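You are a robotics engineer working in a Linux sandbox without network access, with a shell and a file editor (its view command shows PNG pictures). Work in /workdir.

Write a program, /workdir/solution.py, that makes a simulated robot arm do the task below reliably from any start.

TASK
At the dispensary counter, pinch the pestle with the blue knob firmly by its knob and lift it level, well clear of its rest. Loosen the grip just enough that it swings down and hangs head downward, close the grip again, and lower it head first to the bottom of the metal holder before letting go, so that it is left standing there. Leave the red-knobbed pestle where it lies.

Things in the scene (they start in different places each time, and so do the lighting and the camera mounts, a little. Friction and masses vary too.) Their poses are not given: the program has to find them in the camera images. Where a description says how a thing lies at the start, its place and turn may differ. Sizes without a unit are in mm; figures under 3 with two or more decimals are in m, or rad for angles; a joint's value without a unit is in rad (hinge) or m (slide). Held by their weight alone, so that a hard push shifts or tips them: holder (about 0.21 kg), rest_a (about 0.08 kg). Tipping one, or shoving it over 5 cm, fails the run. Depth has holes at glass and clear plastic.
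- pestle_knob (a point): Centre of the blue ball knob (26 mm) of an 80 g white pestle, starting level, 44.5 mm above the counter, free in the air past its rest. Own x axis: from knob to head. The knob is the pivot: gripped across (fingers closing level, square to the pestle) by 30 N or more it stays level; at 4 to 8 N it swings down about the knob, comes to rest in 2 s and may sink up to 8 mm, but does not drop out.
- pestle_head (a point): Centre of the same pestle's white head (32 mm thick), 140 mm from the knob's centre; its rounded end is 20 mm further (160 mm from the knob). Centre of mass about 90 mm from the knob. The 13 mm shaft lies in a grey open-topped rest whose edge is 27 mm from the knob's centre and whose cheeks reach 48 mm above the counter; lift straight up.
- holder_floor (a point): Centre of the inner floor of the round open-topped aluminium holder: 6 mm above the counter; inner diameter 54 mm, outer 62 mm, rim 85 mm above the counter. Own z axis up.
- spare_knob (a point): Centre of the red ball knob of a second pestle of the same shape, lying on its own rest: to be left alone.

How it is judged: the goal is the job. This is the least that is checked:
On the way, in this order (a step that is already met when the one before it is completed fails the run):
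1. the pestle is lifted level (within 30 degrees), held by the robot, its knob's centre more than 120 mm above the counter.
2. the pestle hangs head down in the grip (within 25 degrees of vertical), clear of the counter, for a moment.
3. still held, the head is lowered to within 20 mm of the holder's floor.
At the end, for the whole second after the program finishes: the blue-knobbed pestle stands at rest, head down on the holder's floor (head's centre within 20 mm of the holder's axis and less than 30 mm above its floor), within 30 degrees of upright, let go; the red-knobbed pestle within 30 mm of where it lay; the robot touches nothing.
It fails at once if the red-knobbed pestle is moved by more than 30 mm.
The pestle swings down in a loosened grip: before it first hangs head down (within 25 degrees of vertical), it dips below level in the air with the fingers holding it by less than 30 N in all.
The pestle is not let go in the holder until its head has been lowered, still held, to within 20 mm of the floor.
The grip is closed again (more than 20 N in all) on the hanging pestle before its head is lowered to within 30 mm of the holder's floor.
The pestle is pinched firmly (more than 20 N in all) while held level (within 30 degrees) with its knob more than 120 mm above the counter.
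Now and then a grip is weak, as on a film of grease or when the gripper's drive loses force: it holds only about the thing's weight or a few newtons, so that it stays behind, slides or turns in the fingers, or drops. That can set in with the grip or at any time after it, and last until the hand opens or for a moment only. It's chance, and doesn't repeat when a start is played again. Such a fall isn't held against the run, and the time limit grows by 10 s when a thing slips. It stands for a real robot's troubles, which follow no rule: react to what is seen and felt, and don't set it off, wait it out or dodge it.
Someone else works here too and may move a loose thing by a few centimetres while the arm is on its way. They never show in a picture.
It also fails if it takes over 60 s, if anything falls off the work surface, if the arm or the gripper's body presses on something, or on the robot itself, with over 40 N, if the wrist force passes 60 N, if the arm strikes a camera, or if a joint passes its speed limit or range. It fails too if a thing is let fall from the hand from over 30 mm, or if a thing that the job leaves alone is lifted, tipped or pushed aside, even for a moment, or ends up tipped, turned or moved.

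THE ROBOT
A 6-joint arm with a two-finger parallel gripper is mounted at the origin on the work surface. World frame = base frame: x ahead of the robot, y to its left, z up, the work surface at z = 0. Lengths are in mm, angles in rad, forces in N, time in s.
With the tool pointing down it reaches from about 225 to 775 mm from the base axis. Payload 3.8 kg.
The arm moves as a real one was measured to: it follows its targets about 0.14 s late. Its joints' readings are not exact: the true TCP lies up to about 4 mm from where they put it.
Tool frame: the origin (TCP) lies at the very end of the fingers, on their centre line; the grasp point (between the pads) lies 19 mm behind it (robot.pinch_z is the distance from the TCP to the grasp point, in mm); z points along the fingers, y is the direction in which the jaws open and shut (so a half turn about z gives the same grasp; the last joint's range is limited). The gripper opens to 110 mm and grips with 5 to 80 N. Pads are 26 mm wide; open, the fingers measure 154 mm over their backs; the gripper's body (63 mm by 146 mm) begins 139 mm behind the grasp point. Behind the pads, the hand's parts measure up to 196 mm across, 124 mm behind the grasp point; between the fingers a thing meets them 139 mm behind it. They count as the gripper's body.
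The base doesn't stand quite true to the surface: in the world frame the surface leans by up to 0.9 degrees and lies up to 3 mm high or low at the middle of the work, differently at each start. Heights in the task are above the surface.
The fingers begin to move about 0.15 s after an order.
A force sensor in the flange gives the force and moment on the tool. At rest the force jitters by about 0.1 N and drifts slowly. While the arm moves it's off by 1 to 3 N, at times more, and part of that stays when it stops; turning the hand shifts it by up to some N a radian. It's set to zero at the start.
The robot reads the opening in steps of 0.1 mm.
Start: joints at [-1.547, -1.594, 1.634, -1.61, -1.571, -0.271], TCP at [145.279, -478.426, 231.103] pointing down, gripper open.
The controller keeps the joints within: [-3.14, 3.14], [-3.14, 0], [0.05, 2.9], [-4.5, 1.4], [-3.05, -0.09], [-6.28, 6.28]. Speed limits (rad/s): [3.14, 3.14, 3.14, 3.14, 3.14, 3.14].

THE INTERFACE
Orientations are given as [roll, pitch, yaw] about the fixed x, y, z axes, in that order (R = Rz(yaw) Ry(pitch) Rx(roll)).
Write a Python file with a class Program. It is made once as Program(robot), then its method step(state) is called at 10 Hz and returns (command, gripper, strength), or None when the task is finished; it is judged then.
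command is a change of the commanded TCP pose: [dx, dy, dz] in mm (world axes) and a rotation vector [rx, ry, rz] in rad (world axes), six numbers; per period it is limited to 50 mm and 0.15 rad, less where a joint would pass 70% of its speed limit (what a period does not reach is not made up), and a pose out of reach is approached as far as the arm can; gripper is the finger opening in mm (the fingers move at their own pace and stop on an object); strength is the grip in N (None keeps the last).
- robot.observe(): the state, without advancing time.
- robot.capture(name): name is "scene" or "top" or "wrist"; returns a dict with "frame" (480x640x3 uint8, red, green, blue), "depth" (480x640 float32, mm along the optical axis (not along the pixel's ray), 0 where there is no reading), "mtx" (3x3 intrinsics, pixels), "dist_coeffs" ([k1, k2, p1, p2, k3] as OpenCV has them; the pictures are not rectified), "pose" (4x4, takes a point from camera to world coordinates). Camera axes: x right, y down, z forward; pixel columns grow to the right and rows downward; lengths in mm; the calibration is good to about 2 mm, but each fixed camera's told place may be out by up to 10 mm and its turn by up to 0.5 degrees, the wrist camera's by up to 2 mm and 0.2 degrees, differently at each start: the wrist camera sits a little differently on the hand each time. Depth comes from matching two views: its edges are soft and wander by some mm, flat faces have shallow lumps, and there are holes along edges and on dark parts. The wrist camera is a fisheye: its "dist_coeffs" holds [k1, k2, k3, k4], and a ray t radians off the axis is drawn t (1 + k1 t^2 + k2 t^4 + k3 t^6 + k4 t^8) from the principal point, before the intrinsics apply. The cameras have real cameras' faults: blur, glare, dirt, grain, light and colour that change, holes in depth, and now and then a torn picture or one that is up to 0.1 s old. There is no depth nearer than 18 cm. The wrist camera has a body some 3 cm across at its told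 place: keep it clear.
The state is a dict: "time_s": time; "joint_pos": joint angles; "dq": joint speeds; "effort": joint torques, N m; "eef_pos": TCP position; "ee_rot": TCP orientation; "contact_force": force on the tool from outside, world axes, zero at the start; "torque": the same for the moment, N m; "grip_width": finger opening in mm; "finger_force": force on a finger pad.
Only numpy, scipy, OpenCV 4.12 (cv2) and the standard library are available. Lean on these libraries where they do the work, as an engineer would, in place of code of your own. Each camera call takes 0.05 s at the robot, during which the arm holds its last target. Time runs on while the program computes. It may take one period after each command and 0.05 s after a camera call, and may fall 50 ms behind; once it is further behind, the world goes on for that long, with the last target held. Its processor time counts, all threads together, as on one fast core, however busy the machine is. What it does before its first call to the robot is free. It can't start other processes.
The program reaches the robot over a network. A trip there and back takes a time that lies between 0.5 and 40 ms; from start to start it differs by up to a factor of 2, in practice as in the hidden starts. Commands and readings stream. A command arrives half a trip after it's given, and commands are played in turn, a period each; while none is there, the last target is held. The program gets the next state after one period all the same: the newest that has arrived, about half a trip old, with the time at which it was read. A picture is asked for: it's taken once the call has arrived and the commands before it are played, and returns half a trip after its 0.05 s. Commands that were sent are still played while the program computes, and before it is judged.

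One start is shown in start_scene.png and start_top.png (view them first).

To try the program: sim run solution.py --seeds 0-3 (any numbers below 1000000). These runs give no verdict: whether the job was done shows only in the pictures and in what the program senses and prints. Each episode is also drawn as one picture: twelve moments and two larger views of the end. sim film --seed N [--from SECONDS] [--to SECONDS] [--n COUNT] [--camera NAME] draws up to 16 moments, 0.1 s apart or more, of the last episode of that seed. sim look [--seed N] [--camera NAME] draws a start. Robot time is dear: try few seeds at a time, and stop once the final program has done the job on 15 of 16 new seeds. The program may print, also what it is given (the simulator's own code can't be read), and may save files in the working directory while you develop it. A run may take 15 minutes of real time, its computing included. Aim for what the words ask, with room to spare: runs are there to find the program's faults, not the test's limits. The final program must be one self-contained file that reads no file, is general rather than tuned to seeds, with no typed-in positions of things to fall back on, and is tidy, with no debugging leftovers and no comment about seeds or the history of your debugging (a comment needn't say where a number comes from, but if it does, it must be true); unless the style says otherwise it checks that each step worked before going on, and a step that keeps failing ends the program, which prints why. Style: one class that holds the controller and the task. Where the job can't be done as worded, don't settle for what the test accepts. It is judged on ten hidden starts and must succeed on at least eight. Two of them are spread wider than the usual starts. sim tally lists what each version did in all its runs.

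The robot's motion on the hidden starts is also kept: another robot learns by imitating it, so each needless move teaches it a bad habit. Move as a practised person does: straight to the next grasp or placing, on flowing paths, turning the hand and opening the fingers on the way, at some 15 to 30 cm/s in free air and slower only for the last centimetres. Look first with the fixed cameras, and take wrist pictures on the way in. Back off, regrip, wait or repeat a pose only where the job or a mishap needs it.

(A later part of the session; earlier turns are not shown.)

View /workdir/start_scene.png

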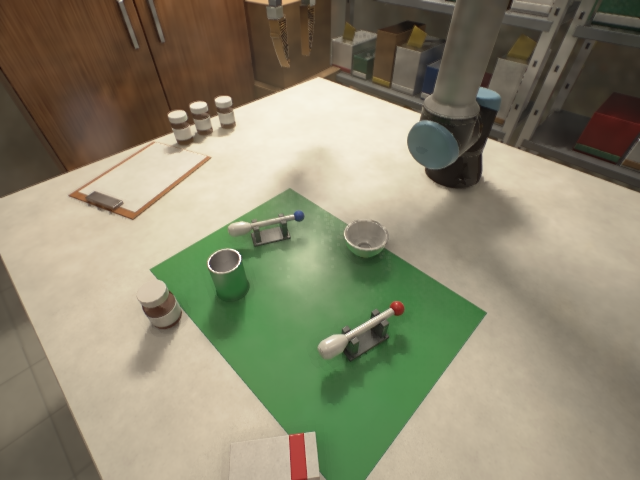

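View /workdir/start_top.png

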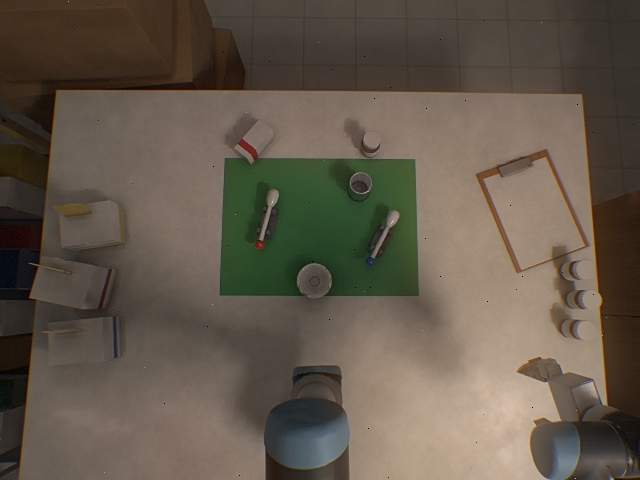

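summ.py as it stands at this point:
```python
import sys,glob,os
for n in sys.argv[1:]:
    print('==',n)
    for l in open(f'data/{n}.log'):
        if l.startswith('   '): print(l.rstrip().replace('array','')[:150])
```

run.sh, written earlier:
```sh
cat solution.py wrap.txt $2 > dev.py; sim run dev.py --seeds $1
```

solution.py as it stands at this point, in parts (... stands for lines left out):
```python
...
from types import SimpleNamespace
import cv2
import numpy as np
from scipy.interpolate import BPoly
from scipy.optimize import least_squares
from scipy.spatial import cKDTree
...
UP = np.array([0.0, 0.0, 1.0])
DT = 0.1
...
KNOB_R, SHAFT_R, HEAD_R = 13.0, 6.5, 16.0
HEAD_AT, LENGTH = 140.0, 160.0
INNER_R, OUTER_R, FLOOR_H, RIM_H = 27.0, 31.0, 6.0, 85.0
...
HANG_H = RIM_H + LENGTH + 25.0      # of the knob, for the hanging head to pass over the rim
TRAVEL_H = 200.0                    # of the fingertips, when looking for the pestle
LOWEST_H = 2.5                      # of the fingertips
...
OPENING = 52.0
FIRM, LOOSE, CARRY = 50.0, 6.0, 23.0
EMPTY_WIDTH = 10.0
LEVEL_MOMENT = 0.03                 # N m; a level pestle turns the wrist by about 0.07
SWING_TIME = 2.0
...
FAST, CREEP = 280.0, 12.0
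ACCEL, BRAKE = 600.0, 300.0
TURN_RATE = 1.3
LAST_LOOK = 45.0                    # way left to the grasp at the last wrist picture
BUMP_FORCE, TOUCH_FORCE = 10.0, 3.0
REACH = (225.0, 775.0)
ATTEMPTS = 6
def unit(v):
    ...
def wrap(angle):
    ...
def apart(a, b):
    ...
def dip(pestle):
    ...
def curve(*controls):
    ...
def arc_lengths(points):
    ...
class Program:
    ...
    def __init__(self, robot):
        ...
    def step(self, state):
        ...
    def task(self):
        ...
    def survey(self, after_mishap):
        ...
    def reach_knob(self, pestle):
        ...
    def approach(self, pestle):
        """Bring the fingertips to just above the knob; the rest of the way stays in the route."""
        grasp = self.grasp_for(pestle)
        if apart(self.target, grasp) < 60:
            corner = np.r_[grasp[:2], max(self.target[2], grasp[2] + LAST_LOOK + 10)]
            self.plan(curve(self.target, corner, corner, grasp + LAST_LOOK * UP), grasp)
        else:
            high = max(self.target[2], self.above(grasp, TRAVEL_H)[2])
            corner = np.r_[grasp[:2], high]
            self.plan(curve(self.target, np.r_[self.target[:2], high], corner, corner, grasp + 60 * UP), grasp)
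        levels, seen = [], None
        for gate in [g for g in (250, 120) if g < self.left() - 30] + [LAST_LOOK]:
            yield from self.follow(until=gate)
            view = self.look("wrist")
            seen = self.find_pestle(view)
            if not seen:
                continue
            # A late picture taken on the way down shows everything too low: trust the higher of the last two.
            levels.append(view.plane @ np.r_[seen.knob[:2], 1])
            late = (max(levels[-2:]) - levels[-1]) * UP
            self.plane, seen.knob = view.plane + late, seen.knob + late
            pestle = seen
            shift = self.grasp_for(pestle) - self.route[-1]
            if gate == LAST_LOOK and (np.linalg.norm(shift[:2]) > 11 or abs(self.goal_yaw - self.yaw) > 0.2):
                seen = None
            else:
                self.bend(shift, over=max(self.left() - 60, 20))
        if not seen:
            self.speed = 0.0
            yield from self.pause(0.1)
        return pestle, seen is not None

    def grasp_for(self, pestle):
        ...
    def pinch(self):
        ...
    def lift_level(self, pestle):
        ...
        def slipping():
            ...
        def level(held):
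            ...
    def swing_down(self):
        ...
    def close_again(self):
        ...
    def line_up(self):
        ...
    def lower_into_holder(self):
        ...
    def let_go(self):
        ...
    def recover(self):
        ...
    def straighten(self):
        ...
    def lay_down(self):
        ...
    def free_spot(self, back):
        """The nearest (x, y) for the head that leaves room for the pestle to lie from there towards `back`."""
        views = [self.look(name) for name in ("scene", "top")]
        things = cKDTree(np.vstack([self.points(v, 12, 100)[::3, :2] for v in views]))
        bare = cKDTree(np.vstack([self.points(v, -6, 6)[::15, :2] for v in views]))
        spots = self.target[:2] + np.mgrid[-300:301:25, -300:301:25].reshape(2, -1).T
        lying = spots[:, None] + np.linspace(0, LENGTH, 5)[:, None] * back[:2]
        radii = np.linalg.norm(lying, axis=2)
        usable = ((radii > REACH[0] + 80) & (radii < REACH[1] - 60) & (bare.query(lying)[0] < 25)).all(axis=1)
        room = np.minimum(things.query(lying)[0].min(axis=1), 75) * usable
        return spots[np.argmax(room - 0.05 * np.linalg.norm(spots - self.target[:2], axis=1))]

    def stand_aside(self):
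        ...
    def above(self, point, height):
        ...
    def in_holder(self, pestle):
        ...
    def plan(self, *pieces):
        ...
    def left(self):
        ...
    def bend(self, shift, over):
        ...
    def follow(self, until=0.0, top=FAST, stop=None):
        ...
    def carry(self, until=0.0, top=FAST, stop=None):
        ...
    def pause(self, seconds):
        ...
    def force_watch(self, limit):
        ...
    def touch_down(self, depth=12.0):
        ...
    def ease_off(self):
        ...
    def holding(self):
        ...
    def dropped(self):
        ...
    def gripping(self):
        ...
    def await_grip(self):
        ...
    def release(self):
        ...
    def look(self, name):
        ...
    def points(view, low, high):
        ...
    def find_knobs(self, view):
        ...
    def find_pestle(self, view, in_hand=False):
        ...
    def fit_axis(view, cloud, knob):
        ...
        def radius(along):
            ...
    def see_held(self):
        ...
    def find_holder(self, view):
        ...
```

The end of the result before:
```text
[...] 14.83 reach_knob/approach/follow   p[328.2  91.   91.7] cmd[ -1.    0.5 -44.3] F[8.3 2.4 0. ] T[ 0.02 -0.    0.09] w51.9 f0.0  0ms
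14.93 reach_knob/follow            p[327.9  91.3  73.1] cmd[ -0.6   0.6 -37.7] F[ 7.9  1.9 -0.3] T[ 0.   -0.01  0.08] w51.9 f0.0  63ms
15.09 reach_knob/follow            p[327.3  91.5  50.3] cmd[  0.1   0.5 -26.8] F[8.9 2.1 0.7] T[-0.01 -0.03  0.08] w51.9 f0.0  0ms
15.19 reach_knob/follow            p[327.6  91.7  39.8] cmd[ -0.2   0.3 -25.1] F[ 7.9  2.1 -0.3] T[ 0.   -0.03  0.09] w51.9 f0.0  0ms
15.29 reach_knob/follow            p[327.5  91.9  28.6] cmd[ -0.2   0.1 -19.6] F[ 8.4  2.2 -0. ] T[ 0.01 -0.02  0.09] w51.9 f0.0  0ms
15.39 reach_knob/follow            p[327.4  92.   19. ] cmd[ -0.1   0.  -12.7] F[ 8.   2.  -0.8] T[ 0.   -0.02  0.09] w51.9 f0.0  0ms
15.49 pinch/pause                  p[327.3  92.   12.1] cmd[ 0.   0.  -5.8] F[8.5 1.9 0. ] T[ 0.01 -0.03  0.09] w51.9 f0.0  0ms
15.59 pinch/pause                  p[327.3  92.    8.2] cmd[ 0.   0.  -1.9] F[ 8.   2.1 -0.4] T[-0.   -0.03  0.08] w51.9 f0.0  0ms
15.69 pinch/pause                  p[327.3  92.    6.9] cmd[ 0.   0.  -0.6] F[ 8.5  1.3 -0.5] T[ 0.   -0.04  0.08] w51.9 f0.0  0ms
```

```bash
cd /workdir; python3 - <<'E'
s=open('solution.py').read()
def rep(a,b):
    global s
    assert s.count(a)==1,a
    s=s.replace(a,b)
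rep("""            self.plan(curve(self.target, np.r_[self.target[:2], high], corner, corner, grasp + 60 * UP), grasp)
""","""            self.plan(curve(self.target, np.r_[self.target[:2], high], corner, grasp + 110 * UP, grasp + 55 * UP),
                      grasp)
""")
rep("min(axis=1), 75) * usable","min(axis=1), 100) * usable")
open('solution.py','w').write(s)
E
mk(){ cat > $1 <<E
Dev=Program
class Program(Dev):
    n=0
    def inject(s,out):
        if s.n==0 and ($2): s.n=1
        if 0<s.n<4:
            s.n+=1
            if s.n<=3: return out[0],40.,out[2]
        return out
E
}
mk inj_a.txt "'swing_down' in s.phase() and s.left()<90"
mk inj_b.txt "'lower_into_holder/carry' in s.phase() and s.left()<45"
(sh run.sh 9 inj_a.txt; sh run.sh 10 inj_b.txt) | tee out.txt; python3 summ.py $(grep -o 'r[0-9]\{7,8\}' out.txt)
```

```text
seed 9: ran (20.14 s)
  peaks (forces smoothed over 0.04 s; joint_speed as a share of its limit): {'wrist_N': 6.31, 'joint_speed': 0.36}; upsets: ['holder was moved 22 mm at 9.5 s']
  printed:
    Attempt 1 failed at 7.0 s: the pestle fell.
    Attempt 2 failed at 11.5 s: the pestle slipped in the lift.
    Done: the pestle stands in the holder.
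    r17454049
seed 9 drawn, picture: /workdir/pics/film_16_9.png
1 run
seed 10: ran (21.37 s)
  peaks (forces smoothed over 0.04 s; joint_speed as a share of its limit): {'wrist_N': 8.75, 'joint_speed': 0.42}
  printed:
    Attempt 1 failed at 7.9 s: the pestle fell.
    Attempt 2 failed at 10.3 s: the hand could not be lined up with the knob.
    Done: the pestle stands in the holder.
    r17549313
seed 10 drawn, picture: /workdir/pics/film_17_10.png
1 run
== r17454049
   HOLDER scene [682.15  54.75]
   PESTLE scene (([414.54, 154.23,  44.79]), ([0.99, 0.13, 0.01]), 'h 45.6 dip -0.4 misfit 1.4 ground -0.8', ([ 269.26,  632.64, -186.31]))
   PESTLE wrist (([419.93, 148.41,  47.29]), ([ 0.99,  0.11, -0.  ]), 'h 45.2 dip 0.2 misfit 1.1 ground 2.1', ([  69.44,  147.31, -141.33]))
   PESTLE wrist (([420.98, 148.27,  47.35]), ([0.99, 0.12, 0.  ]), 'h 44.8 dip -0.1 misfit 1.1 ground 2.5', ([  25.94,   50.22, -108.59]))
   PESTLE wrist (([421.43, 148.29,  47.44]), ([0.99, 0.12, 0.  ]), 'h 45.0 dip -0.2 misfit 1.0 ground 2.5', ([  0.79,   1.1 , -38.3 ]))
   PESTLE wrist (([422.91, 148.2 , 176.16]), ([ 0.99,  0.13, -0.04]), 'h 173.6 dip 2.5 misfit 1.4 ground 2.6', ([ 0.45,  0.02, 21.26]))
   HOLDER wrist [690.26  48.64]
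   PESTLE wrist None
   PESTLE scene (([516.93, -72.96,  10.25]), ([0.62, 0.79, 0.05]), 'h 11.9 dip -2.7 misfit 3.0 ground -1.6', ([-148.36, -130.96, -242.84]))
   PESTLE wrist None
   PESTLE scene (([533.5 , -64.84,  11.53]), ([0.6 , 0.8 , 0.04]), 'h 13.3 dip -2.4 misfit 1.9 ground -1.7', ([-133.41, -122.28, -241.75]))
   PESTLE wrist None
   PESTLE scene (([533.5 , -64.84,  11.54]), ([0.59, 0.8 , 0.04]), 'h 13.3 dip -2.4 misfit 2.1 ground -1.8', ([-133.43, -122.27, -241.76]))
   PESTLE wrist None
   PESTLE wrist (([539.45, -73.77,  15.91]), ([0.59, 0.81, 0.02]), 'h 13.3 dip -0.9 misfit 1.1 ground 2.6', ([  -5.58,  -16.52, -123.77]))
   PESTLE wrist (([540.09, -72.9 ,  15.68]), ([0.59, 0.81, 0.02]), 'h 13.3 dip -1.0 misfit 1.1 ground 2.4', ([ -0.41,  -0.58, -55.18]))
   PESTLE wrist (([542.13, -73.22,  28.49]), ([ 0.58,  0.81, -0.07]), 'h 26.0 dip 4.1 misfit 0.9 ground 2.5', ([ 0.28,  0.28, 10.04]))
   PESTLE wrist (([542.13, -73.54,  15.54]), ([0.57, 0.82, 0.01]), 'h 13.1 dip -0.8 misfit 1.6 ground 2.5', ([ 0.41, -0.08, 10.23]))
   PESTLE wrist (([543.09, -74.01, 172.15]), ([ 0.57,  0.82, -0.02]), 'h 169.7 dip 1.2 misfit 0.8 ground 2.5', ([ 0.58, -0.38, 12.58]))
   HOLDER wrist [684.55  26.64]
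   PESTLE wrist (([684.39,  27.03, 268.89]), ([-0.05, -0.04, -1.  ]), 'h 268.6 dip 86.5 misfit 2.5 ground 0.3', ([-0.12,  0.39,  8.9 ]))
   HOLDER wrist [684.72  26.18]
   KNOB [([ 35.67,  40.32, 152.  ])]
   KNOB [([ 35.69,  40.28, 152.12])]
== r17549313
   HOLDER scene [647.99  -6.82]
   PESTLE scene (([ 562.19, -130.67,   44.78]), ([ 1.  ,  0.01, -0.  ]), 'h 45.2 dip 0.2 misfit 1.1 ground -0.4', ([ 416.91,  347.75, -186.32]))
   PESTLE wrist (([ 560.46, -136.67,   48.15]), ([ 1.  ,  0.01, -0.  ]), 'h 44.8 dip 0.3 misfit 1.1 ground 3.4', ([ 121.43,   97.67, -147.6 ]))
   PESTLE wrist (([ 568.06, -129.92,   43.69]), ([ 1.  , -0.05,  0.04]), 'h 40.4 dip -2.4 misfit 1.6 ground 3.3', ([  46.96,   37.94, -116.43]))
   PESTLE wrist (([ 561.31, -137.59,   47.72]), ([1.  , 0.01, 0.  ]), 'h 44.5 dip -0.1 misfit 0.9 ground 3.2', ([ -5.24,  -6.14, -39.15]))
   PESTLE wrist (([ 562.22, -135.1 ,  176.03]), ([ 1.  , -0.01, -0.04]), 'h 172.4 dip 2.4 misfit 1.4 ground 3.6', ([ 0.24,  2.59, 20.74]))
   HOLDER wrist [647.13 -12.83]
   PESTLE wrist (([647.19, -10.41, 271.05]), ([-0.01, -0.02, -1.  ]), 'h 267.4 dip 88.6 misfit 2.0 ground 3.6', ([ 0.09,  2.42, 17.27]))
   HOLDER wrist [646.82 -12.84]
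   PESTLE wrist (([700.41, -22.16, 155.35]), ([-0.48,  0.08, -0.88]), 'h 152.5 dip 61.1 misfit 1.9 ground 2.8', ([ 52.38, -10.57,  -0.08]))
   PESTLE wrist (([700.48, -22.16, 155.28]), ([-0.48,  0.03, -0.88]), 'h 152.4 dip 61.3 misfit 1.8 ground 2.9', ([ 52.38, -10.57,   0.38]))
   PESTLE wrist (([699.66, -21.7 , 154.77]), ([-0.49,  0.14, -0.86]), 'h 152.2 dip 59.6 misfit 2.7 ground 2.6', ([ 12.33,  -2.15, -24.98]))
   PESTLE wrist None
   PESTLE wrist None
   PESTLE wrist None
   PESTLE wrist None
   PESTLE wrist None
   PESTLE scene (([714.57,  10.05, 184.63]), ([0.01, 0.25, 0.97]), 'h 184.4 dip -75.7 misfit 3.4 ground 0.2', ([14.85, 31.76,  7.38]))
   PESTLE wrist None
   PESTLE scene (([714.29,   9.42, 183.87]), ([0.01, 0.25, 0.97]), 'h 183.7 dip -75.5 misfit 2.3 ground 0.1', ([14.56, 31.13,  6.66]))
   PESTLE wrist (([701.03, -26.18, 155.04]), ([-0.47,  0.06, -0.88]), 'h 152.0 dip 61.8 misfit 1.8 ground 3.0', ([-11.69, -31.32, -54.52]))
   PESTLE wrist (([704.67, -25.91, 154.87]), ([-0.46,  0.04, -0.89]), 'h 152.0 dip 62.7 misfit 1.5 ground 2.8', ([  2.27,  -2.39, -33.24]))
   PESTLE wrist (([646.68, -12.3 , 213.57]), ([-0.11, -0.01, -0.99]), 'h 210.0 dip 83.7 misfit 1.8 ground 3.6', ([-0.33,  0.57, 18.45]))
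   HOLDER wrist [655.17 -16.14]
   KNOB [([ 29.76, -12.67, 160.41])]
   KNOB [([ 29.8 , -12.69, 160.47])]
```

View /workdir/pics/film_17_10.png

```bash
cd /workdir; awk '$1>7.6 && $1<19.5 || /^   /' data/r17549313.log | sed -n '9,200p'| cut -c1-150; echo; awk '$1>10.3 && $1<12.6' data/r17454049.log | cut -c1-150; sim tally
```

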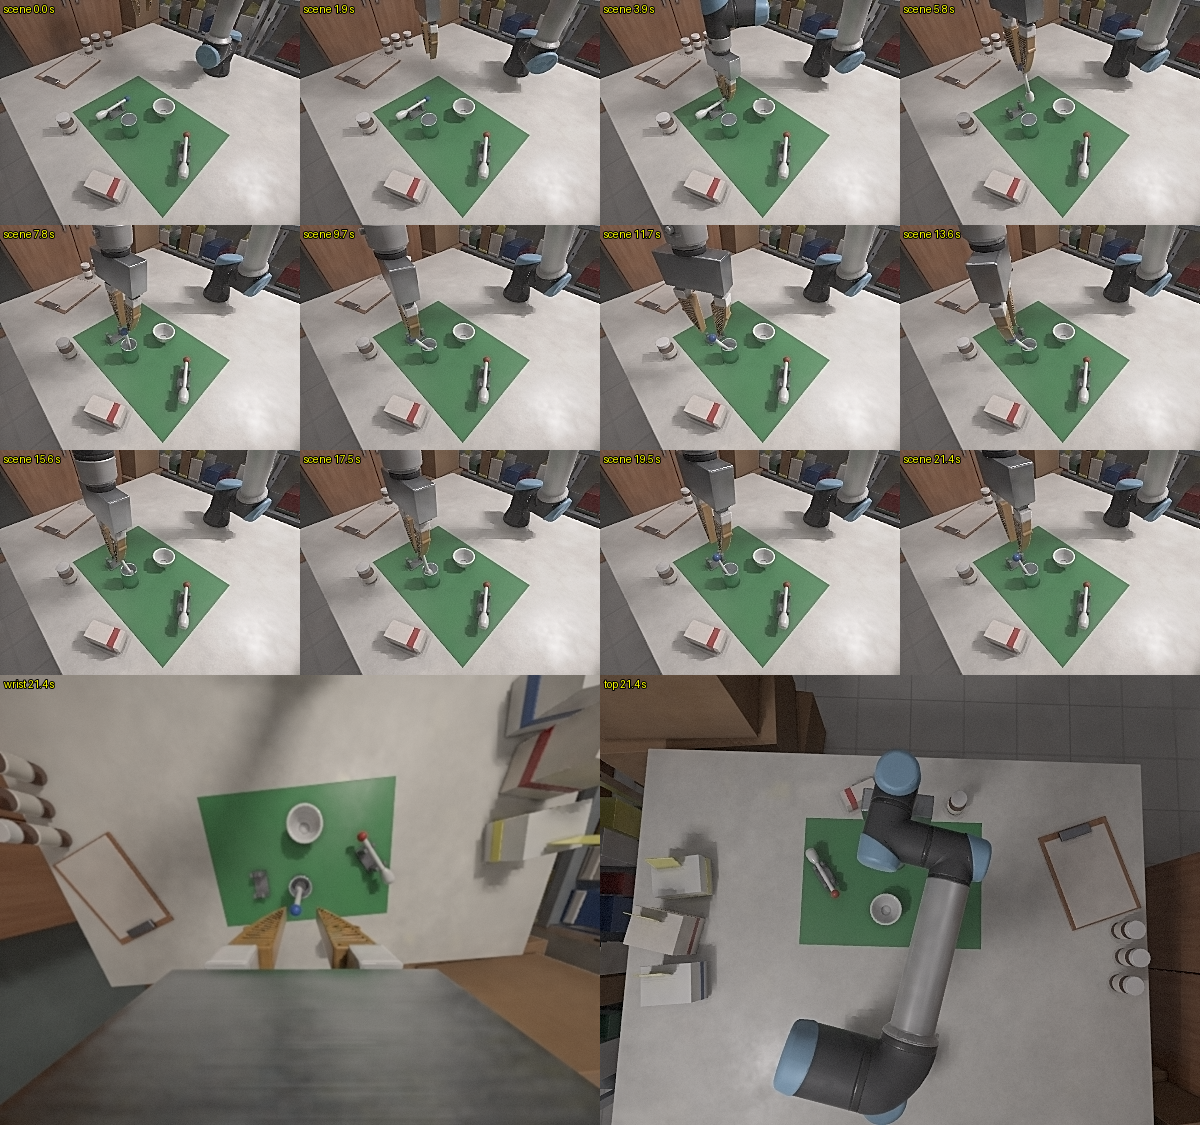

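```text
   HOLDER wrist [646.82 -12.84]
7.62 lower_into_holder/carry/follow p[648.2 -11.6 195.2] cmd[ -0.1   0.  -29.5] F[ 0.9 -2.9  0.3] T[ 0.07 -0.01 -0.08] w28.8 f0.0  0ms
7.72 lower_into_holder/carry/follow p[648.2 -11.6 181.5] cmd[ -0.1   0.  -22.7] F[ 1.1 -3.2  0.4] T[ 0.08 -0.   -0.09] w38.6 f0.0  0ms
7.82 lower_into_holder/carry/follow p[648.1 -11.6 170.4] cmd[ -0.    0.  -15.5] F[ 1.1 -2.7 -0. ] T[ 0.06 -0.   -0.09] w33.0 f0.0  1ms
7.92 recover/pause                p[648.1 -11.6 162.3] cmd[ 0.  -0.  -7.4] F[ 1.  -3.2  0.5] T[ 0.06 -0.02 -0.08] w6.0 f0.0  0ms
8.02 recover/pause                p[648.  -11.6 157.2] cmd[ 0.1 -0.  -2.3] F[ 0.9 -2.8 -0.4] T[ 0.06 -0.   -0.08] w0.7 f0.0  0ms
   PESTLE wrist (array([700.41, -22.16, 155.35]), array([-0.48,  0.08, -0.88]), 'h 152.5 dip 61.1 misfit 1.9 ground 2.8', array([ 52.38, -10.57,  -0.0
8.12 survey/pause                 p[648.  -11.6 155.4] cmd[0. 0. 0.] F[ 0.6 -2.1  0.5] T[ 0.06 -0.01 -0.09] w0.5 f0.0  58ms
8.28 survey/pause                 p[648.1 -11.6 155. ] cmd[-0.1  0.   0.5] F[ 0.9 -2.3  0.6] T[ 0.06 -0.01 -0.08] w0.5 f0.0  0ms
   PESTLE wrist (array([700.48, -22.16, 155.28]), array([-0.48,  0.03, -0.88]), 'h 152.4 dip 61.3 misfit 1.8 ground 2.9', array([ 52.38, -10.57,   0.3
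8.38 reach_knob/approach/follow   p[648.1 -11.6 154.9] cmd[ 4.8 -1.   3.9] F[ 1.1 -2.   0.7] T[ 0.07 -0.01 -0.08] w7.3 f0.0  50ms
8.54 reach_knob/approach/follow   p[648.5 -11.7 155.2] cmd[14.2 -2.9 10.3] F[ 0.  -2.3 -0. ] T[ 0.08  0.07 -0.07] w49.3 f0.0  0ms
8.64 reach_knob/approach/follow   p[652.  -12.3 157.6] cmd[25.4 -5.2 17.8] F[-0.8 -2.   0.3] T[ 0.08  0.12 -0.07] w51.7 f0.0  0ms
8.74 reach_knob/approach/follow   p[659.9 -13.9 163. ] cmd[34.2 -6.9 22.7] F[-0.8 -2.3 -1.4] T[ 0.06  0.14 -0.06] w51.9 f0.0  0ms
8.84 reach_knob/approach/follow   p[672.6 -16.5 171.5] cmd[27.9 -5.7  4.2] F[-1.2 -2.2 -1. ] T[ 0.05  0.07 -0.06] w51.9 f0.0  0ms
   PESTLE wrist (array([699.66, -21.7 , 154.77]), array([-0.49,  0.14, -0.86]), 'h 152.2 dip 59.6 misfit 2.7 ground 2.6', array([ 12.33,  -2.15, -24.9
8.94 reach_knob/approach/pause    p[687.3 -19.5 179.7] cmd[13.1 -2.6 -4. ] F[ 0.7 -2.6  1.9] T[ 0.01 -0.2  -0.08] w51.9 f0.0  38ms
9.10 reach_knob/approach/follow   p[698.6 -21.8 176.2] cmd[ 1.8 -0.3  0.7] F[ 0.7 -3.1 -0.5] T[ 0.03 -0.12 -0.08] w51.9 f0.0  2ms
9.20 reach_knob/approach/follow   p[700.  -22.1 175.4] cmd[0.  0.2 8.8] F[ 0.5 -2.3 -0.7] T[ 0.04 -0.04 -0.05] w51.9 f0.0  0ms
9.30 reach_knob/approach/follow   p[700.2 -22.1 176.5] cmd[-0.6  0.4  1. ] F[ 0.4 -3.  -1. ] T[ 0.05 -0.01 -0.08] w51.9 f0.0  1ms
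   PESTLE wrist None
9.40 reach_knob/approach/pause    p[700.3 -22.  180.2] cmd[-0.6  0.3 -2.8] F[ 0.3 -2.6  1.4] T[ 0.03 -0.01 -0.07] w51.9 f0.0  51ms
9.57 reach_knob/approach/follow   p[699.8 -21.7 177.6] cmd[-0.1  0.   5.8] F[ 0.3 -2.4 -0.4] T[ 0.04 -0.01 -0.08] w51.9 f0.0  0ms
9.67 reach_knob/approach/follow   p[699.6 -21.7 177.5] cmd[ 0.  -0.   1.5] F[ 0.4 -1.8 -0.5] T[ 0.04 -0.02 -0.07] w51.9 f0.0  0ms
   PESTLE wrist None
9.77 reach_knob/approach/pause    p[699.8 -21.7 180.3] cmd[-0.1  0.  -1.3] F[ 0.3 -2.4  0.9] T[ 0.04 -0.02 -0.07] w51.9 f0.0  44ms
9.93 reach_knob/approach/follow   p[699.7 -21.7 179. ] cmd[-0.1 -0.   6. ] F[-0.3 -2.3 -0.2] T[ 0.04 -0.03 -0.05] w51.9 f0.0  2ms
10.03 reach_knob/approach/follow   p[699.6 -21.7 179. ] cmd[ 0.  -0.  -1.3] F[ 0.  -2.1 -1. ] T[ 0.04 -0.02 -0.07] w51.9 f0.0  0ms
   PESTLE wrist None
10.12 reach_knob/approach/pause    p[699.8 -21.7 181.7] cmd[-0.2  0.  -3.9] F[ 0.3 -1.9  1.1] T[ 0.03 -0.01 -0.07] w51.9 f0.0  34ms
10.28 recover/pause                p[699.7 -21.7 178.2] cmd[-0.   0.  -0.4] F[ 0.5 -1.9 -0. ] T[ 0.04 -0.01 -0.07] w51.9 f0.0  0ms
10.38 recover/pause                p[699.7 -21.7 177.4] cmd[-0.   0.   0.3] F[ 0.4 -1.9  0.1] T[ 0.05 -0.03 -0.05] w51.9 f0.0  0ms
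   PESTLE wrist None
   PESTLE wrist None
   PESTLE scene (array([714.57,  10.05, 184.63]), array([0.01, 0.25, 0.97]), 'h 184.4 dip -75.7 misfit 3.4 ground 0.2', array([14.85, 31.76,  7.38]))
10.48 survey/pause                 p[699.7 -21.7 177.3] cmd[0. 0. 0.] F[ 0.5 -2.1  0.1] T[ 0.04 -0.01 -0.06] w51.9 f0.0  132ms
10.76 survey/pause                 p[699.7 -21.7 177.2] cmd[-0. -0.  0.] F[ 0.3 -1.8  0.3] T[ 0.03 -0.02 -0.05] w51.9 f0.0  0ms
   PESTLE wrist None
   PESTLE scene (array([714.29,   9.42, 183.87]), array([0.01, 0.25, 0.97]), 'h 183.7 dip -75.5 misfit 2.3 ground 0.1', array([14.56, 31.13,  6.66]))
10.86 reach_knob/approach/follow   p[699.7 -21.7 177.2] cmd[0.6 1.3 1.8] F[ 0.5 -1.8 -0.1] T[ 0.04 -0.02 -0.07] w51.9 f0.0  93ms
11.07 reach_knob/approach/follow   p[699.7 -21.6 177.3] cmd[1.2 2.5 3.5] F[-0.3 -2.1 -0.2] T[ 0.01  0.   -0.07] w51.9 f0.0  0ms
11.18 reach_knob/approach/follow   p[700.1 -20.8 178.4] cmd[1.4 3.  4.1] F[ 0.6 -2.5 -0.2] T[ 0.03 -0.   -0.08] w51.9 f0.0  0ms
11.28 reach_knob/approach/follow   p[700.7 -19.6 180.1] cmd[1.4 3.1 4.3] F[ 0.4 -2.8  0.4] T[ 0.05 -0.01 -0.09] w51.9 f0.0  0ms
11.38 reach_knob/approach/follow   p[701.3 -18.3 181.8] cmd[1.4 3.1 4.3] F[ 0.8 -2.5 -0.2] T[ 0.04  0.01 -0.08] w51.9 f0.0  0ms
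11.47 reach_knob/approach/follow   p[701.9 -17.1 183.6] cmd[1.4 3.1 4.3] F[ 1.  -2.4 -0.3] T[ 0.07 -0.01 -0.09] w51.9 f0.0  0ms
11.57 reach_knob/approach/follow   p[702.5 -15.8 185.4] cmd[1.4 3.1 4.3] F[ 1.6 -2.6 -0.2] T[ 0.05  0.02 -0.1 ] w51.9 f0.0  0ms
11.68 reach_knob/approach/follow   p[703.1 -14.5 187.1] cmd[1.5 3.1 4.3] F[ 1.4 -3.3 -0.5] T[ 0.05  0.02 -0.1 ] w51.9 f0.0  0ms
11.78 reach_knob/approach/follow   p[703.7 -13.2 188.9] cmd[1.4 3.1 4.3] F[ 2.6 -2.4 -0.2] T[ 0.03  0.02 -0.09] w51.9 f0.0  0ms
11.88 reach_knob/approach/follow   p[704.3 -11.9 190.7] cmd[1.5 3.1 4.3] F[ 2.3 -3.2  0.1] T[ 0.04  0.02 -0.09] w51.9 f0.0  0ms
11.97 reach_knob/approach/follow   p[704.9 -10.6 192.5] cmd[1.5 3.1 4.3] F[ 2.8 -3.5 -0.7] T[ 0.04  0.02 -0.07] w51.9 f0.0  0ms
12.07 reach_knob/approach/follow   p[705.6  -9.3 194.2] cmd[1.5 3.1 4.3] F[ 3.3 -1.9 -1. ] T[ 0.04  0.03 -0.08] w51.9 f0.0  0ms
12.18 reach_knob/approach/follow   p[706.2  -8.  196. ] cmd[1.5 3.2 4.3] F[ 3.5 -2.6  0.1] T[ 0.04  0.04 -0.06] w51.9 f0.0  0ms
12.28 reach_knob/approach/follow   p[706.8  -6.7 197.8] cmd[3.1 6.7 8.9] F[ 3.8 -3.4 -0.8] T[ 0.02  0.04 -0.07] w51.9 f0.0  0ms
12.38 reach_knob/approach/follow   p[707.5  -5.  199.9] cmd[ 6.7 14.2 14.3] F[ 3.1 -2.1 -0.1] T[-0.01  0.08 -0.05] w51.9 f0.0  0ms
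12.47 reach_knob/approach/follow   p[709.3  -1.2 204.6] cmd[ 5.  10.7 -6.2] F[ 2.5 -2.1 -0.8] T[-0.1   0.08 -0.03] w51.9 f0.0  0ms
   PESTLE wrist (array([701.03, -26.18, 155.04]), array([-0.47,  0.06, -0.88]), 'h 152.0 dip 61.8 misfit 1.8 ground 3.0', array([-11.69, -31.32, -54.5
12.57 reach_knob/approach/pause    p[712.7   5.1 209.6] cmd[  1.6   4.3 -11.1] F[ 3.6 -1.5  2.6] T[ 0.16 -0.02 -0.04] w51.9 f0.0  55ms
12.74 reach_knob/approach/follow   p[714.    9.1 200.3] cmd[-0.5 -1.7 -1.9] F[ 4.  -1.4  0.1] T[ 0.08  0.05 -0.05] w51.9 f0.0  1ms
12.84 reach_knob/approach/follow   p[714.1   9.1 198.8] cmd[-1.4 -3.8 -0.3] F[ 4.2 -2.   0.2] T[ 0.1   0.06 -0.07] w51.9 f0.0  0ms
12.94 reach_knob/approach/follow   p[713.7   7.9 198.5] cmd[-1.7 -4.7 -0. ] F[ 4.8 -1.4  0.1] T[ 0.04  0.06 -0.08] w51.9 f0.0  1ms
13.04 reach_knob/approach/follow   p[713.    6.1 198.4] cmd[-1.8 -5.   0. ] F[ 3.7 -0.9 -0.6] T[ 0.02  0.06 -0.05] w51.9 f0.0  0ms
13.14 reach_knob/approach/follow   p[712.3   4.  198.4] cmd[-1.9 -5.   0. ] F[ 4.3  0.1 -0.7] T[-0.01  0.07 -0.06] w51.9 f0.0  0ms
13.24 reach_knob/approach/follow   p[711.5   2.  198.4] cmd[-1.9 -5.   0. ] F[ 5.  -0.2  0.1] T[-0.    0.06 -0.04] w51.9 f0.0  0ms
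13.34 reach_knob/approach/follow   p[710.8  -0.1 198.4] cmd[-1.9 -5.  -0. ] F[ 4.8 -0.1 -0.3] T[-0.01  0.06 -0.03] w51.9 f0.0  0ms
13.44 reach_knob/approach/follow   p[710.   -2.2 198.4] cmd[-1.9 -5.  -0. ] F[4.1 0.3 0.5] T[-0.    0.07 -0.02] w51.9 f0.0  0ms
13.54 reach_knob/approach/follow   p[709.2  -4.3 198.3] cmd[-1.9 -5.  -0.1] F[ 4.5 -0.1  0.7] T[-0.02  0.08  0.  ] w51.9 f0.0  0ms
13.64 reach_knob/approach/follow   p[708.4  -6.3 198.3] cmd[-1.9 -5.  -0.1] F[4.4 0.4 0.4] T[-0.02  0.07  0.01] w51.9 f0.0  0ms
13.74 reach_knob/approach/follow   p[707.7  -8.4 198.2] cmd[-1.9 -5.  -0.2] F[ 4.   1.  -0.5] T[-0.02  0.05  0.02] w51.9 f0.0  0ms
13.84 reach_knob/approach/follow   p[706.9 -10.5 198.1] cmd[ -3.9 -10.5  -1.6] F[ 4.5  0.6 -1. ] T[-0.02  0.06  0.02] w51.9 f0.0  0ms
13.94 reach_knob/approach/follow   p[706.  -13.  197.9] cmd[ -4.9 -13.1 -13.2] F[3.7 2.5 0. ] T[0.08 0.03 0.04] w51.9 f0.0  0ms
14.04 reach_knob/approach/follow   p[704.2 -18.3 196.2] cmd[ -3.1  -7.9 -27.1] F[2.9 1.4 1. ] T[-0.05  0.07  0.05] w51.9 f0.0  0ms
   PESTLE wrist (array([704.67, -25.91, 154.87]), array([-0.46,  0.04, -0.89]), 'h 152.0 dip 62.7 misfit 1.5 ground 2.8', array([  2.27,  -2.39, -33.2
14.14 reach_knob/follow            p[702.4 -23.5 188.1] cmd[  0.9  -2.5 -30.8] F[3.5 0.6 1.3] T[-0.15  0.11  0.04] w51.9 f0.0  53ms
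14.30 reach_knob/follow            p[701.4 -25.9 171. ] cmd[  3.3   0.  -23.6] F[3.  2.1 1. ] T[-0.06  0.11  0.03] w51.9 f0.0  0ms
14.40 reach_knob/follow            p[702.7 -26.  161.7] cmd[  1.9   0.1 -21.1] F[2.3 1.5 0.2] T[-0.03  0.05  0.05] w51.9 f0.0  0ms
14.50 reach_knob/follow            p[704.  -25.9 151.8] cmd[  0.7   0.  -15.2] F[3.2 1.1 0. ] T[-0.04  0.03  0.04] w51.9 f0.0  0ms
14.60 reach_knob/follow            p[704.4 -25.9 143.9] cmd[ 0.2  0.  -7.9] F[ 3.7  1.2 -0.8] T[-0.04  0.04  0.04] w51.9 f0.0  0ms
14.70 pinch/pause                  p[704.5 -25.9 138.8] cmd[ 0.1 -0.  -2.8] F[ 3.   1.6 -0.3] T[-0.04  0.06  0.05] w51.9 f0.0  0ms
14.80 pinch/pause                  p[704.6 -25.9 136.7] cmd[ 0.1 -0.  -0.7] F[ 3.3  1.7 -0.4] T[-0.04  0.05  0.04] w51.9 f0.0  0ms
14.90 pinch/pause                  p[704.6 -25.9 136.1] cmd[ 0.  -0.  -0.1] F[3.6 1.5 0.1] T[-0.03  0.05  0.05] w51.9 f0.0  0ms
15.00 pinch/await_grip/pause       p[704.7 -25.9 136. ] cmd[-0. -0.  0.] F[3.6 1.6 0. ] T[-0.04  0.05  0.05] w45.2 f0.0  0ms
15.10 straighten/carry/follow      p[704.7 -25.9 135.9] cmd[-4.1  0.9  4.3] F[3.5 1.7 0.1] T[0.01 0.09 0.04] w20.8 f50.1  1ms
15.20 straighten/carry/follow      p[704.2 -25.8 136.2] cmd[-10.6   2.4  11.1] F[ 3.9  1.6 -0.4] T[-0.06 -0.02  0.04] w23.2 f6.0  0ms
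15.30 straighten/carry/follow      p[701.3 -25.2 138.9] cmd[-14.6   3.3  15.4] F[ 3.4  1.3 -2.1] T[-0.04 -0.02  0.06] w23.2 f6.0  0ms
15.40 straighten/carry/follow      p[695.9 -24.  144.6] cmd[-16.    3.7  16.9] F[ 4.   1.5 -1.7] T[-0.02 -0.03  0.08] w23.2 f6.0  0ms
15.50 straighten/carry/follow      p[689.5 -22.5 151.4] cmd[-16.5   3.8  17.1] F[ 3.8  2.  -1.1] T[-0.04 -0.01  0.05] w23.2 f6.0  0ms
15.60 straighten/carry/follow      p[682.7 -20.9 158.4] cmd[-16.6   3.8  17.2] F[ 3.8  1.4 -1.5] T[0.01 0.01 0.05] w23.2 f6.0  0ms
15.70 straighten/carry/follow      p[675.8 -19.4 165.5] cmd[-16.6   3.8  17.2] F[ 3.5  0.8 -0.7] T[-0.02  0.    0.07] w23.2 f6.0  0ms
15.80 straighten/carry/follow      p[668.9 -17.8 172.6] cmd[-15.9   3.6  16.4] F[ 4.3  1.3 -1.6] T[-0.02 -0.03  0.06] w23.2 f6.0  0ms
15.90 straighten/carry/follow      p[662.1 -16.3 179.6] cmd[-13.2   3.   13.6] F[ 3.4  1.  -1.3] T[-0.   -0.02  0.07] w23.2 f6.0  0ms
16.00 straighten/carry/follow      p[656.  -14.9 186.1] cmd[-9.   2.   9.1] F[ 3.8  1.  -0.3] T[-0.05  0.01  0.06] w23.2 f6.0  0ms
16.10 straighten/pause             p[651.2 -13.8 191. ] cmd[-4.2  1.   4.2] F[ 3.9  0.8 -0.6] T[-0.05  0.03  0.07] w23.2 f6.0  0ms
16.20 straighten/pause             p[648.4 -13.1 193.9] cmd[-1.4  0.3  1.3] F[ 3.7  0.8 -0.9] T[-0.06  0.02  0.08] w23.2 f6.0  0ms
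16.30 straighten/pause             p[647.4 -12.9 194.9] cmd[-0.4  0.1  0.3] F[ 4.2  1.4 -1.4] T[-0.07 -0.03  0.05] w23.2 f6.0  0ms
16.40 straighten/pause             p[647.1 -12.9 195.1] cmd[-0.1  0.   0.1] F[ 4.2  1.2 -1.4] T[-0.08 -0.02  0.07] w23.2 f6.0  0ms
16.50 straighten/pause             p[647.  -12.8 195.1] cmd[-0.   0.   0.1] F[ 4.5  1.2 -1.4] T[-0.08 -0.04  0.07] w23.2 f6.0  0ms
16.60 straighten/pause             p[647.  -12.8 195.1] cmd[0.  0.  0.1] F[ 4.4  1.5 -1.4] T[-0.08 -0.04  0.07] w23.2 f6.0  0ms
16.70 straighten/pause             p[647.  -12.8 195.1] cmd[0.  0.  0.1] F[ 4.1  1.5 -1.4] T[-0.07 -0.03  0.07] w23.2 f6.0  0ms
16.80 straighten/pause             p[647.  -12.8 195.1] cmd[0.  0.  0.1] F[ 4.2  1.5 -1.4] T[-0.09 -0.05  0.06] w23.2 f6.0  0ms
16.90 lower_into_holder/close_again/await_grip/pause p[647.  -12.8 195.1] cmd[0.  0.  0.1] F[ 4.1  1.3 -1.4] T[-0.08 -0.03  0.06] w23.2 f6.0  0ms
   PESTLE wrist (array([646.68, -12.3 , 213.57]), array([-0.11, -0.01, -0.99]), 'h 210.0 dip 83.7 misfit 1.8 ground 3.6', array([-0.33,  0.57, 18.45])
   HOLDER wrist [655.17 -16.14]
17.00 lower_into_holder/carry/follow p[647.  -12.9 195.1] cmd[ 5.9 -0.5  0.1] F[ 4.4  1.3 -1.3] T[-0.08 -0.13  0.07] w22.0 f23.0  59ms
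17.16 lower_into_holder/carry/follow p[647.5 -12.8 195.1] cmd[17.4 -1.5 -0.4] F[ 2.7  1.7 -0.8] T[-0.    0.06  0.06] w22.0 f23.0  0ms
17.26 lower_into_holder/carry/follow p[651.8 -13.2 195.1] cmd[ 21.   -1.8 -11.2] F[ 1.7  1.6 -0.9] T[-0.01  0.19  0.04] w22.0 f23.0  0ms
17.36 lower_into_holder/carry/follow p[660.8 -14.  194.2] cmd[ 12.1  -1.  -22.6] F[2.6 1.3 1.1] T[-0.04 -0.02  0.02] w22.0 f23.0  1ms
17.46 lower_into_holder/carry/follow p[668.8 -14.7 187. ] cmd[  4.1  -0.3 -24.9] F[4.3 1.1 0.1] T[-0.05 -0.15  0.04] w22.0 f23.0  0ms
17.56 lower_into_holder/carry/follow p[671.8 -14.9 176.2] cmd[  1.   -0.  -20.4] F[ 4.   1.9 -1.2] T[-0.04  0.02  0.05] w22.0 f23.0  0ms
17.66 lower_into_holder/carry/follow p[672.5 -14.9 166.2] cmd[  0.3  -0.  -13.9] F[ 2.2  1.4 -0.8] T[-0.06  0.09  0.04] w22.0 f23.0  0ms
17.76 lower_into_holder/carry/follow p[672.6 -14.9 158.8] cmd[ 0.2 -0.  -6.6] F[ 2.7  1.1 -1. ] T[-0.04  0.09  0.04] w22.0 f23.0  0ms
17.86 lower_into_holder/touch_down/carry/follow p[672.7 -14.9 154.3] cmd[ 0.1 -0.  -3.3] F[ 3.1  1.7 -1.1] T[-0.05  0.1   0.03] w22.0 f23.0  0ms
17.96 lower_into_holder/touch_down/carry/follow p[672.7 -14.9 152.5] cmd[ 0.1 -0.  -2.7] F[ 2.9  0.8 -0.1] T[-0.04  0.1   0.06] w22.0 f23.0  0ms
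18.06 lower_into_holder/touch_down/carry/follow p[672.8 -14.9 151.3] cmd[ 0.1 -0.  -2.7] F[ 3.2  1.4 -0.4] T[-0.03  0.09  0.04] w22.0 f23.0  0ms
18.16 lower_into_holder/touch_down/carry/follow p[672.8 -14.9 150.1] cmd[ 0.1 -0.  -2.7] F[ 3.   1.1 -0.8] T[-0.04  0.09  0.04] w22.0 f23.0  1ms
18.26 lower_into_holder/touch_down/carry/follow p[672.8 -14.9 148.9] cmd[ 0.1 -0.  -2.7] F[ 3.   1.4 -0.4] T[-0.04  0.09  0.04] w22.0 f23.0  0ms
18.36 lower_into_holder/touch_down/ease_off p[673.1 -15.  148.1] cmd[-0.3  0.1  0. ] F[4.2 0.8 6.7] T[-0.09 -0.08  0.05] w22.0 f23.1  0ms
18.46 let_go/release/pause         p[673.4 -15.1 147.9] cmd[-0.6  0.1  0.2] F[3.8 0.9 9.3] T[-0.1  -0.19  0.04] w22.0 f23.1  0ms
18.56 let_go/release/pause         p[673.2 -15.  148.2] cmd[-0.4  0.1 -0.1] F[3.1 0.9 3.8] T[-0.07 -0.03  0.05] w22.0 f23.1  0ms
18.66 let_go/release/pause         p[673.  -15.  148.3] cmd[-0.2  0.  -0.1] F[3.  1.  0.3] T[-0.03  0.04  0.03] w28.8 f0.0  0ms
18.76 let_go/follow                p[672.8 -14.9 148.1] cmd[-0.  -0.   6.1] F[ 2.9  1.  -0. ] T[-0.03  0.05  0.05] w48.8 f0.0  0ms
18.86 let_go/follow                p[672.7 -14.9 148.5] cmd[ 0.1 -0.  17.6] F[ 3.   1.5 -1.2] T[-0.03  0.05  0.04] w51.6 f0.0  0ms
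18.96 let_go/follow                p[672.7 -14.9 152.7] cmd[ 0.2 -0.  29.7] F[ 3.6  1.  -1.6] T[-0.01  0.03  0.06] w51.9 f0.0  0ms
19.06 let_go/follow                p[672.7 -14.9 162.2] cmd[ 0.1 -0.  33.4] F[ 3.   2.4 -1.2] T[-0.02  0.04  0.04] w51.9 f0.0  0ms
19.16 let_go/follow                p[672.9 -15.  176. ] cmd[-0.1  0.  29.8] F[ 2.5  1.8 -1. ] T[-0.01  0.03  0.05] w51.9 f0.0  0ms
19.26 let_go/follow                p[673.1 -15.  189.7] cmd[-0.2  0.  23.4] F[3.6 1.1 0.7] T[-0.01  0.03  0.05] w51.9 f0.0  0ms
19.36 let_go/follow                p[673. -15. 201.] cmd[-0.2  0.  16.3] F[ 3.4  1.5 -0.7] T[-0.01  0.02  0.05] w51.9 f0.0  0ms
19.46 let_go/follow                p[673.  -15.  209.4] cmd[-0.2  0.   8.8] F[3.9 1.3 0.7] T[-0.02  0.03  0.05] w51.9 f0.0  0ms
   KNOB [array([ 29.76, -12.67, 160.41])]
   KNOB [array([ 29.8 , -12.69, 160.47])]

10.31 pinch/await_grip/pause       p[541.7 -73.5   5.4] cmd[-1.6  0.6 -0.3] F[-4.4  3.7  0.1] T[-0.03 -0.05  0.09] w45.2 f0.0  0ms
10.41 lift_level/follow            p[541.7 -73.5   5.3] cmd[-1.6  0.6  5.8] F[-4.2  3.6  0.2] T[-0.04 -0.05  0.08] w20.8 f50.0  0ms
10.51 lift_level/follow            p[541.6 -73.4   5.8] cmd[-1.5  0.5 13.3] F[-4.7  3.8 -1.3] T[-0.03 -0.06  0.08] w20.8 f50.0  0ms
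10.61 lift_level/pause             p[541.6 -73.4   9.6] cmd[-1.5  0.5  9.5] F[-4.4  4.1 -1.4] T[-0.02 -0.06  0.09] w20.5 f18.1  0ms
10.71 lift_level/pause             p[541.8 -73.5  15.7] cmd[-1.7  0.6  3.4] F[-4.3  3.3 -0.7] T[-0.01 -0.05  0.08] w20.9 f15.6  0ms
10.81 lift_level/follow            p[541.9 -73.5  18.5] cmd[-1.8  0.6 -5.3] F[-4.3  4.  -0.9] T[-0.05 -0.02  0.08] w17.6 f50.0  65ms
10.97 lift_level/follow            p[541.8 -73.5  18.7] cmd[ -1.7   0.6 -11.2] F[-4.5  3.6 -0. ] T[-0.07  0.    0.1 ] w17.6 f50.0  0ms
11.07 lift_level/follow            p[541.8 -73.5  15.1] cmd[ -1.8   0.6 -10. ] F[-5.4  3.7  0. ] T[-0.05 -0.03  0.08] w17.6 f50.0  0ms
11.18 lift_level/release/pause     p[541.7 -73.5  10.2] cmd[-1.7  0.6 -5.1] F[-4.3  3.6  0.8] T[-0.01 -0.07  0.09] w17.6 f50.0  0ms
11.28 lift_level/release/pause     p[541.7 -73.5   6.9] cmd[-1.6  0.6 -1.8] F[-4.5  3.7  0.8] T[-0.01 -0.1   0.08] w17.6 f50.0  0ms
11.38 lift_level/release/pause     p[541.7 -73.5   5.7] cmd[-1.6  0.6 -0.6] F[-4.1  3.5 -0.3] T[-0.05 -0.04  0.09] w24.5 f0.4  0ms
11.47 recover/pause                p[541.7 -73.4   5.4] cmd[-1.6  0.5 -0.3] F[-4.8  3.3  0. ] T[-0.03 -0.05  0.08] w47.7 f0.0  0ms
11.57 recover/pause                p[541.7 -73.5   5.3] cmd[-1.6  0.6 -0.2] F[-4.   3.3  0.2] T[-0.04 -0.04  0.09] w51.5 f0.0  0ms
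11.68 pinch/pause                  p[541.7 -73.5   5.3] cmd[0. 0. 0.] F[-4.3  3.9  0.2] T[-0.03 -0.05  0.09] w51.9 f0.0  54ms
11.83 pinch/pause                  p[541.7 -73.5   5.3] cmd[-0.  0.  0.] F[-4.1  3.5  0.4] T[-0.03 -0.04  0.09] w51.9 f0.0  0ms
11.93 pinch/pause                  p[541.7 -73.5   5.3] cmd[-0. -0.  0.] F[-4.5  3.2  0. ] T[-0.03 -0.04  0.08] w51.9 f0.0  0ms
12.03 pinch/await_grip/pause       p[541.7 -73.5   5.3] cmd[-0. -0.  0.] F[-4.4  3.4  0.2] T[-0.03 -0.04  0.09] w45.2 f0.0  0ms
12.13 lift_level/follow            p[541.7 -73.5   5.3] cmd[ 0. -0.  6.] F[-4.4  3.8  0.5] T[-0.02 -0.02  0.09] w17.8 f50.1  1ms
12.23 lift_level/follow            p[541.6 -73.4   5.8] cmd[ 0.1 -0.1 13.5] F[-4.   3.3 -1.4] T[-0.03 -0.06  0.08] w17.6 f50.0  1ms
12.33 lift_level/follow            p[541.5 -73.4   9.6] cmd[ 0.2 -0.1 17.7] F[-3.8  4.3 -1.8] T[-0.1   0.02  0.09] w17.6 f50.0  0ms
12.43 lift_level/follow            p[541.6 -73.4  16.3] cmd[ 0.1 -0.  25. ] F[-4.4  3.6 -1.7] T[-0.09  0.    0.07] w17.6 f50.0  0ms
12.53 lift_level/follow            p[541.6 -73.4  24.5] cmd[ 0.1 -0.  36.8] F[-4.3  3.4 -2.8] T[-0.1   0.04  0.08] w17.6 f50.0  0ms
version 1, probe.py: 6 runs, on seeds 0-5; peak wrist force 0 N, highest fall 0 mm, largest shift of a thing to be left alone 0 mm
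version 2, exp.py: 1 runs, on seeds 0; peak wrist force 2 N, highest fall 0 mm, largest shift of a thing to be left alone 0 mm
version 3, dev.py: 1 runs, on seeds 1; peak wrist force 6 N, highest fall 0 mm, largest shift of a thing to be left alone 0 mm
version 4, dev.py: 6 runs, on seeds 2-7; peak wrist force 10 N, highest fall 0 mm, largest shift of a thing to be left alone 0 mm
version 5, dev.py: 1 runs, on seeds 8; peak wrist force 10 N, highest fall 3 mm, largest shift of a thing to be left alone 0 mm
version 6, dev.py: 1 runs, on seeds 9; peak wrist force 6 N, highest fall 137 mm, largest shift of a thing to be left alone 0 mm
version 7, dev.py: 1 runs, on seeds 10; peak wrist force 9 N, highest fall 31 mm, largest shift of a thing to be left alone 0 mm
The program as it stands hasn't run.
```

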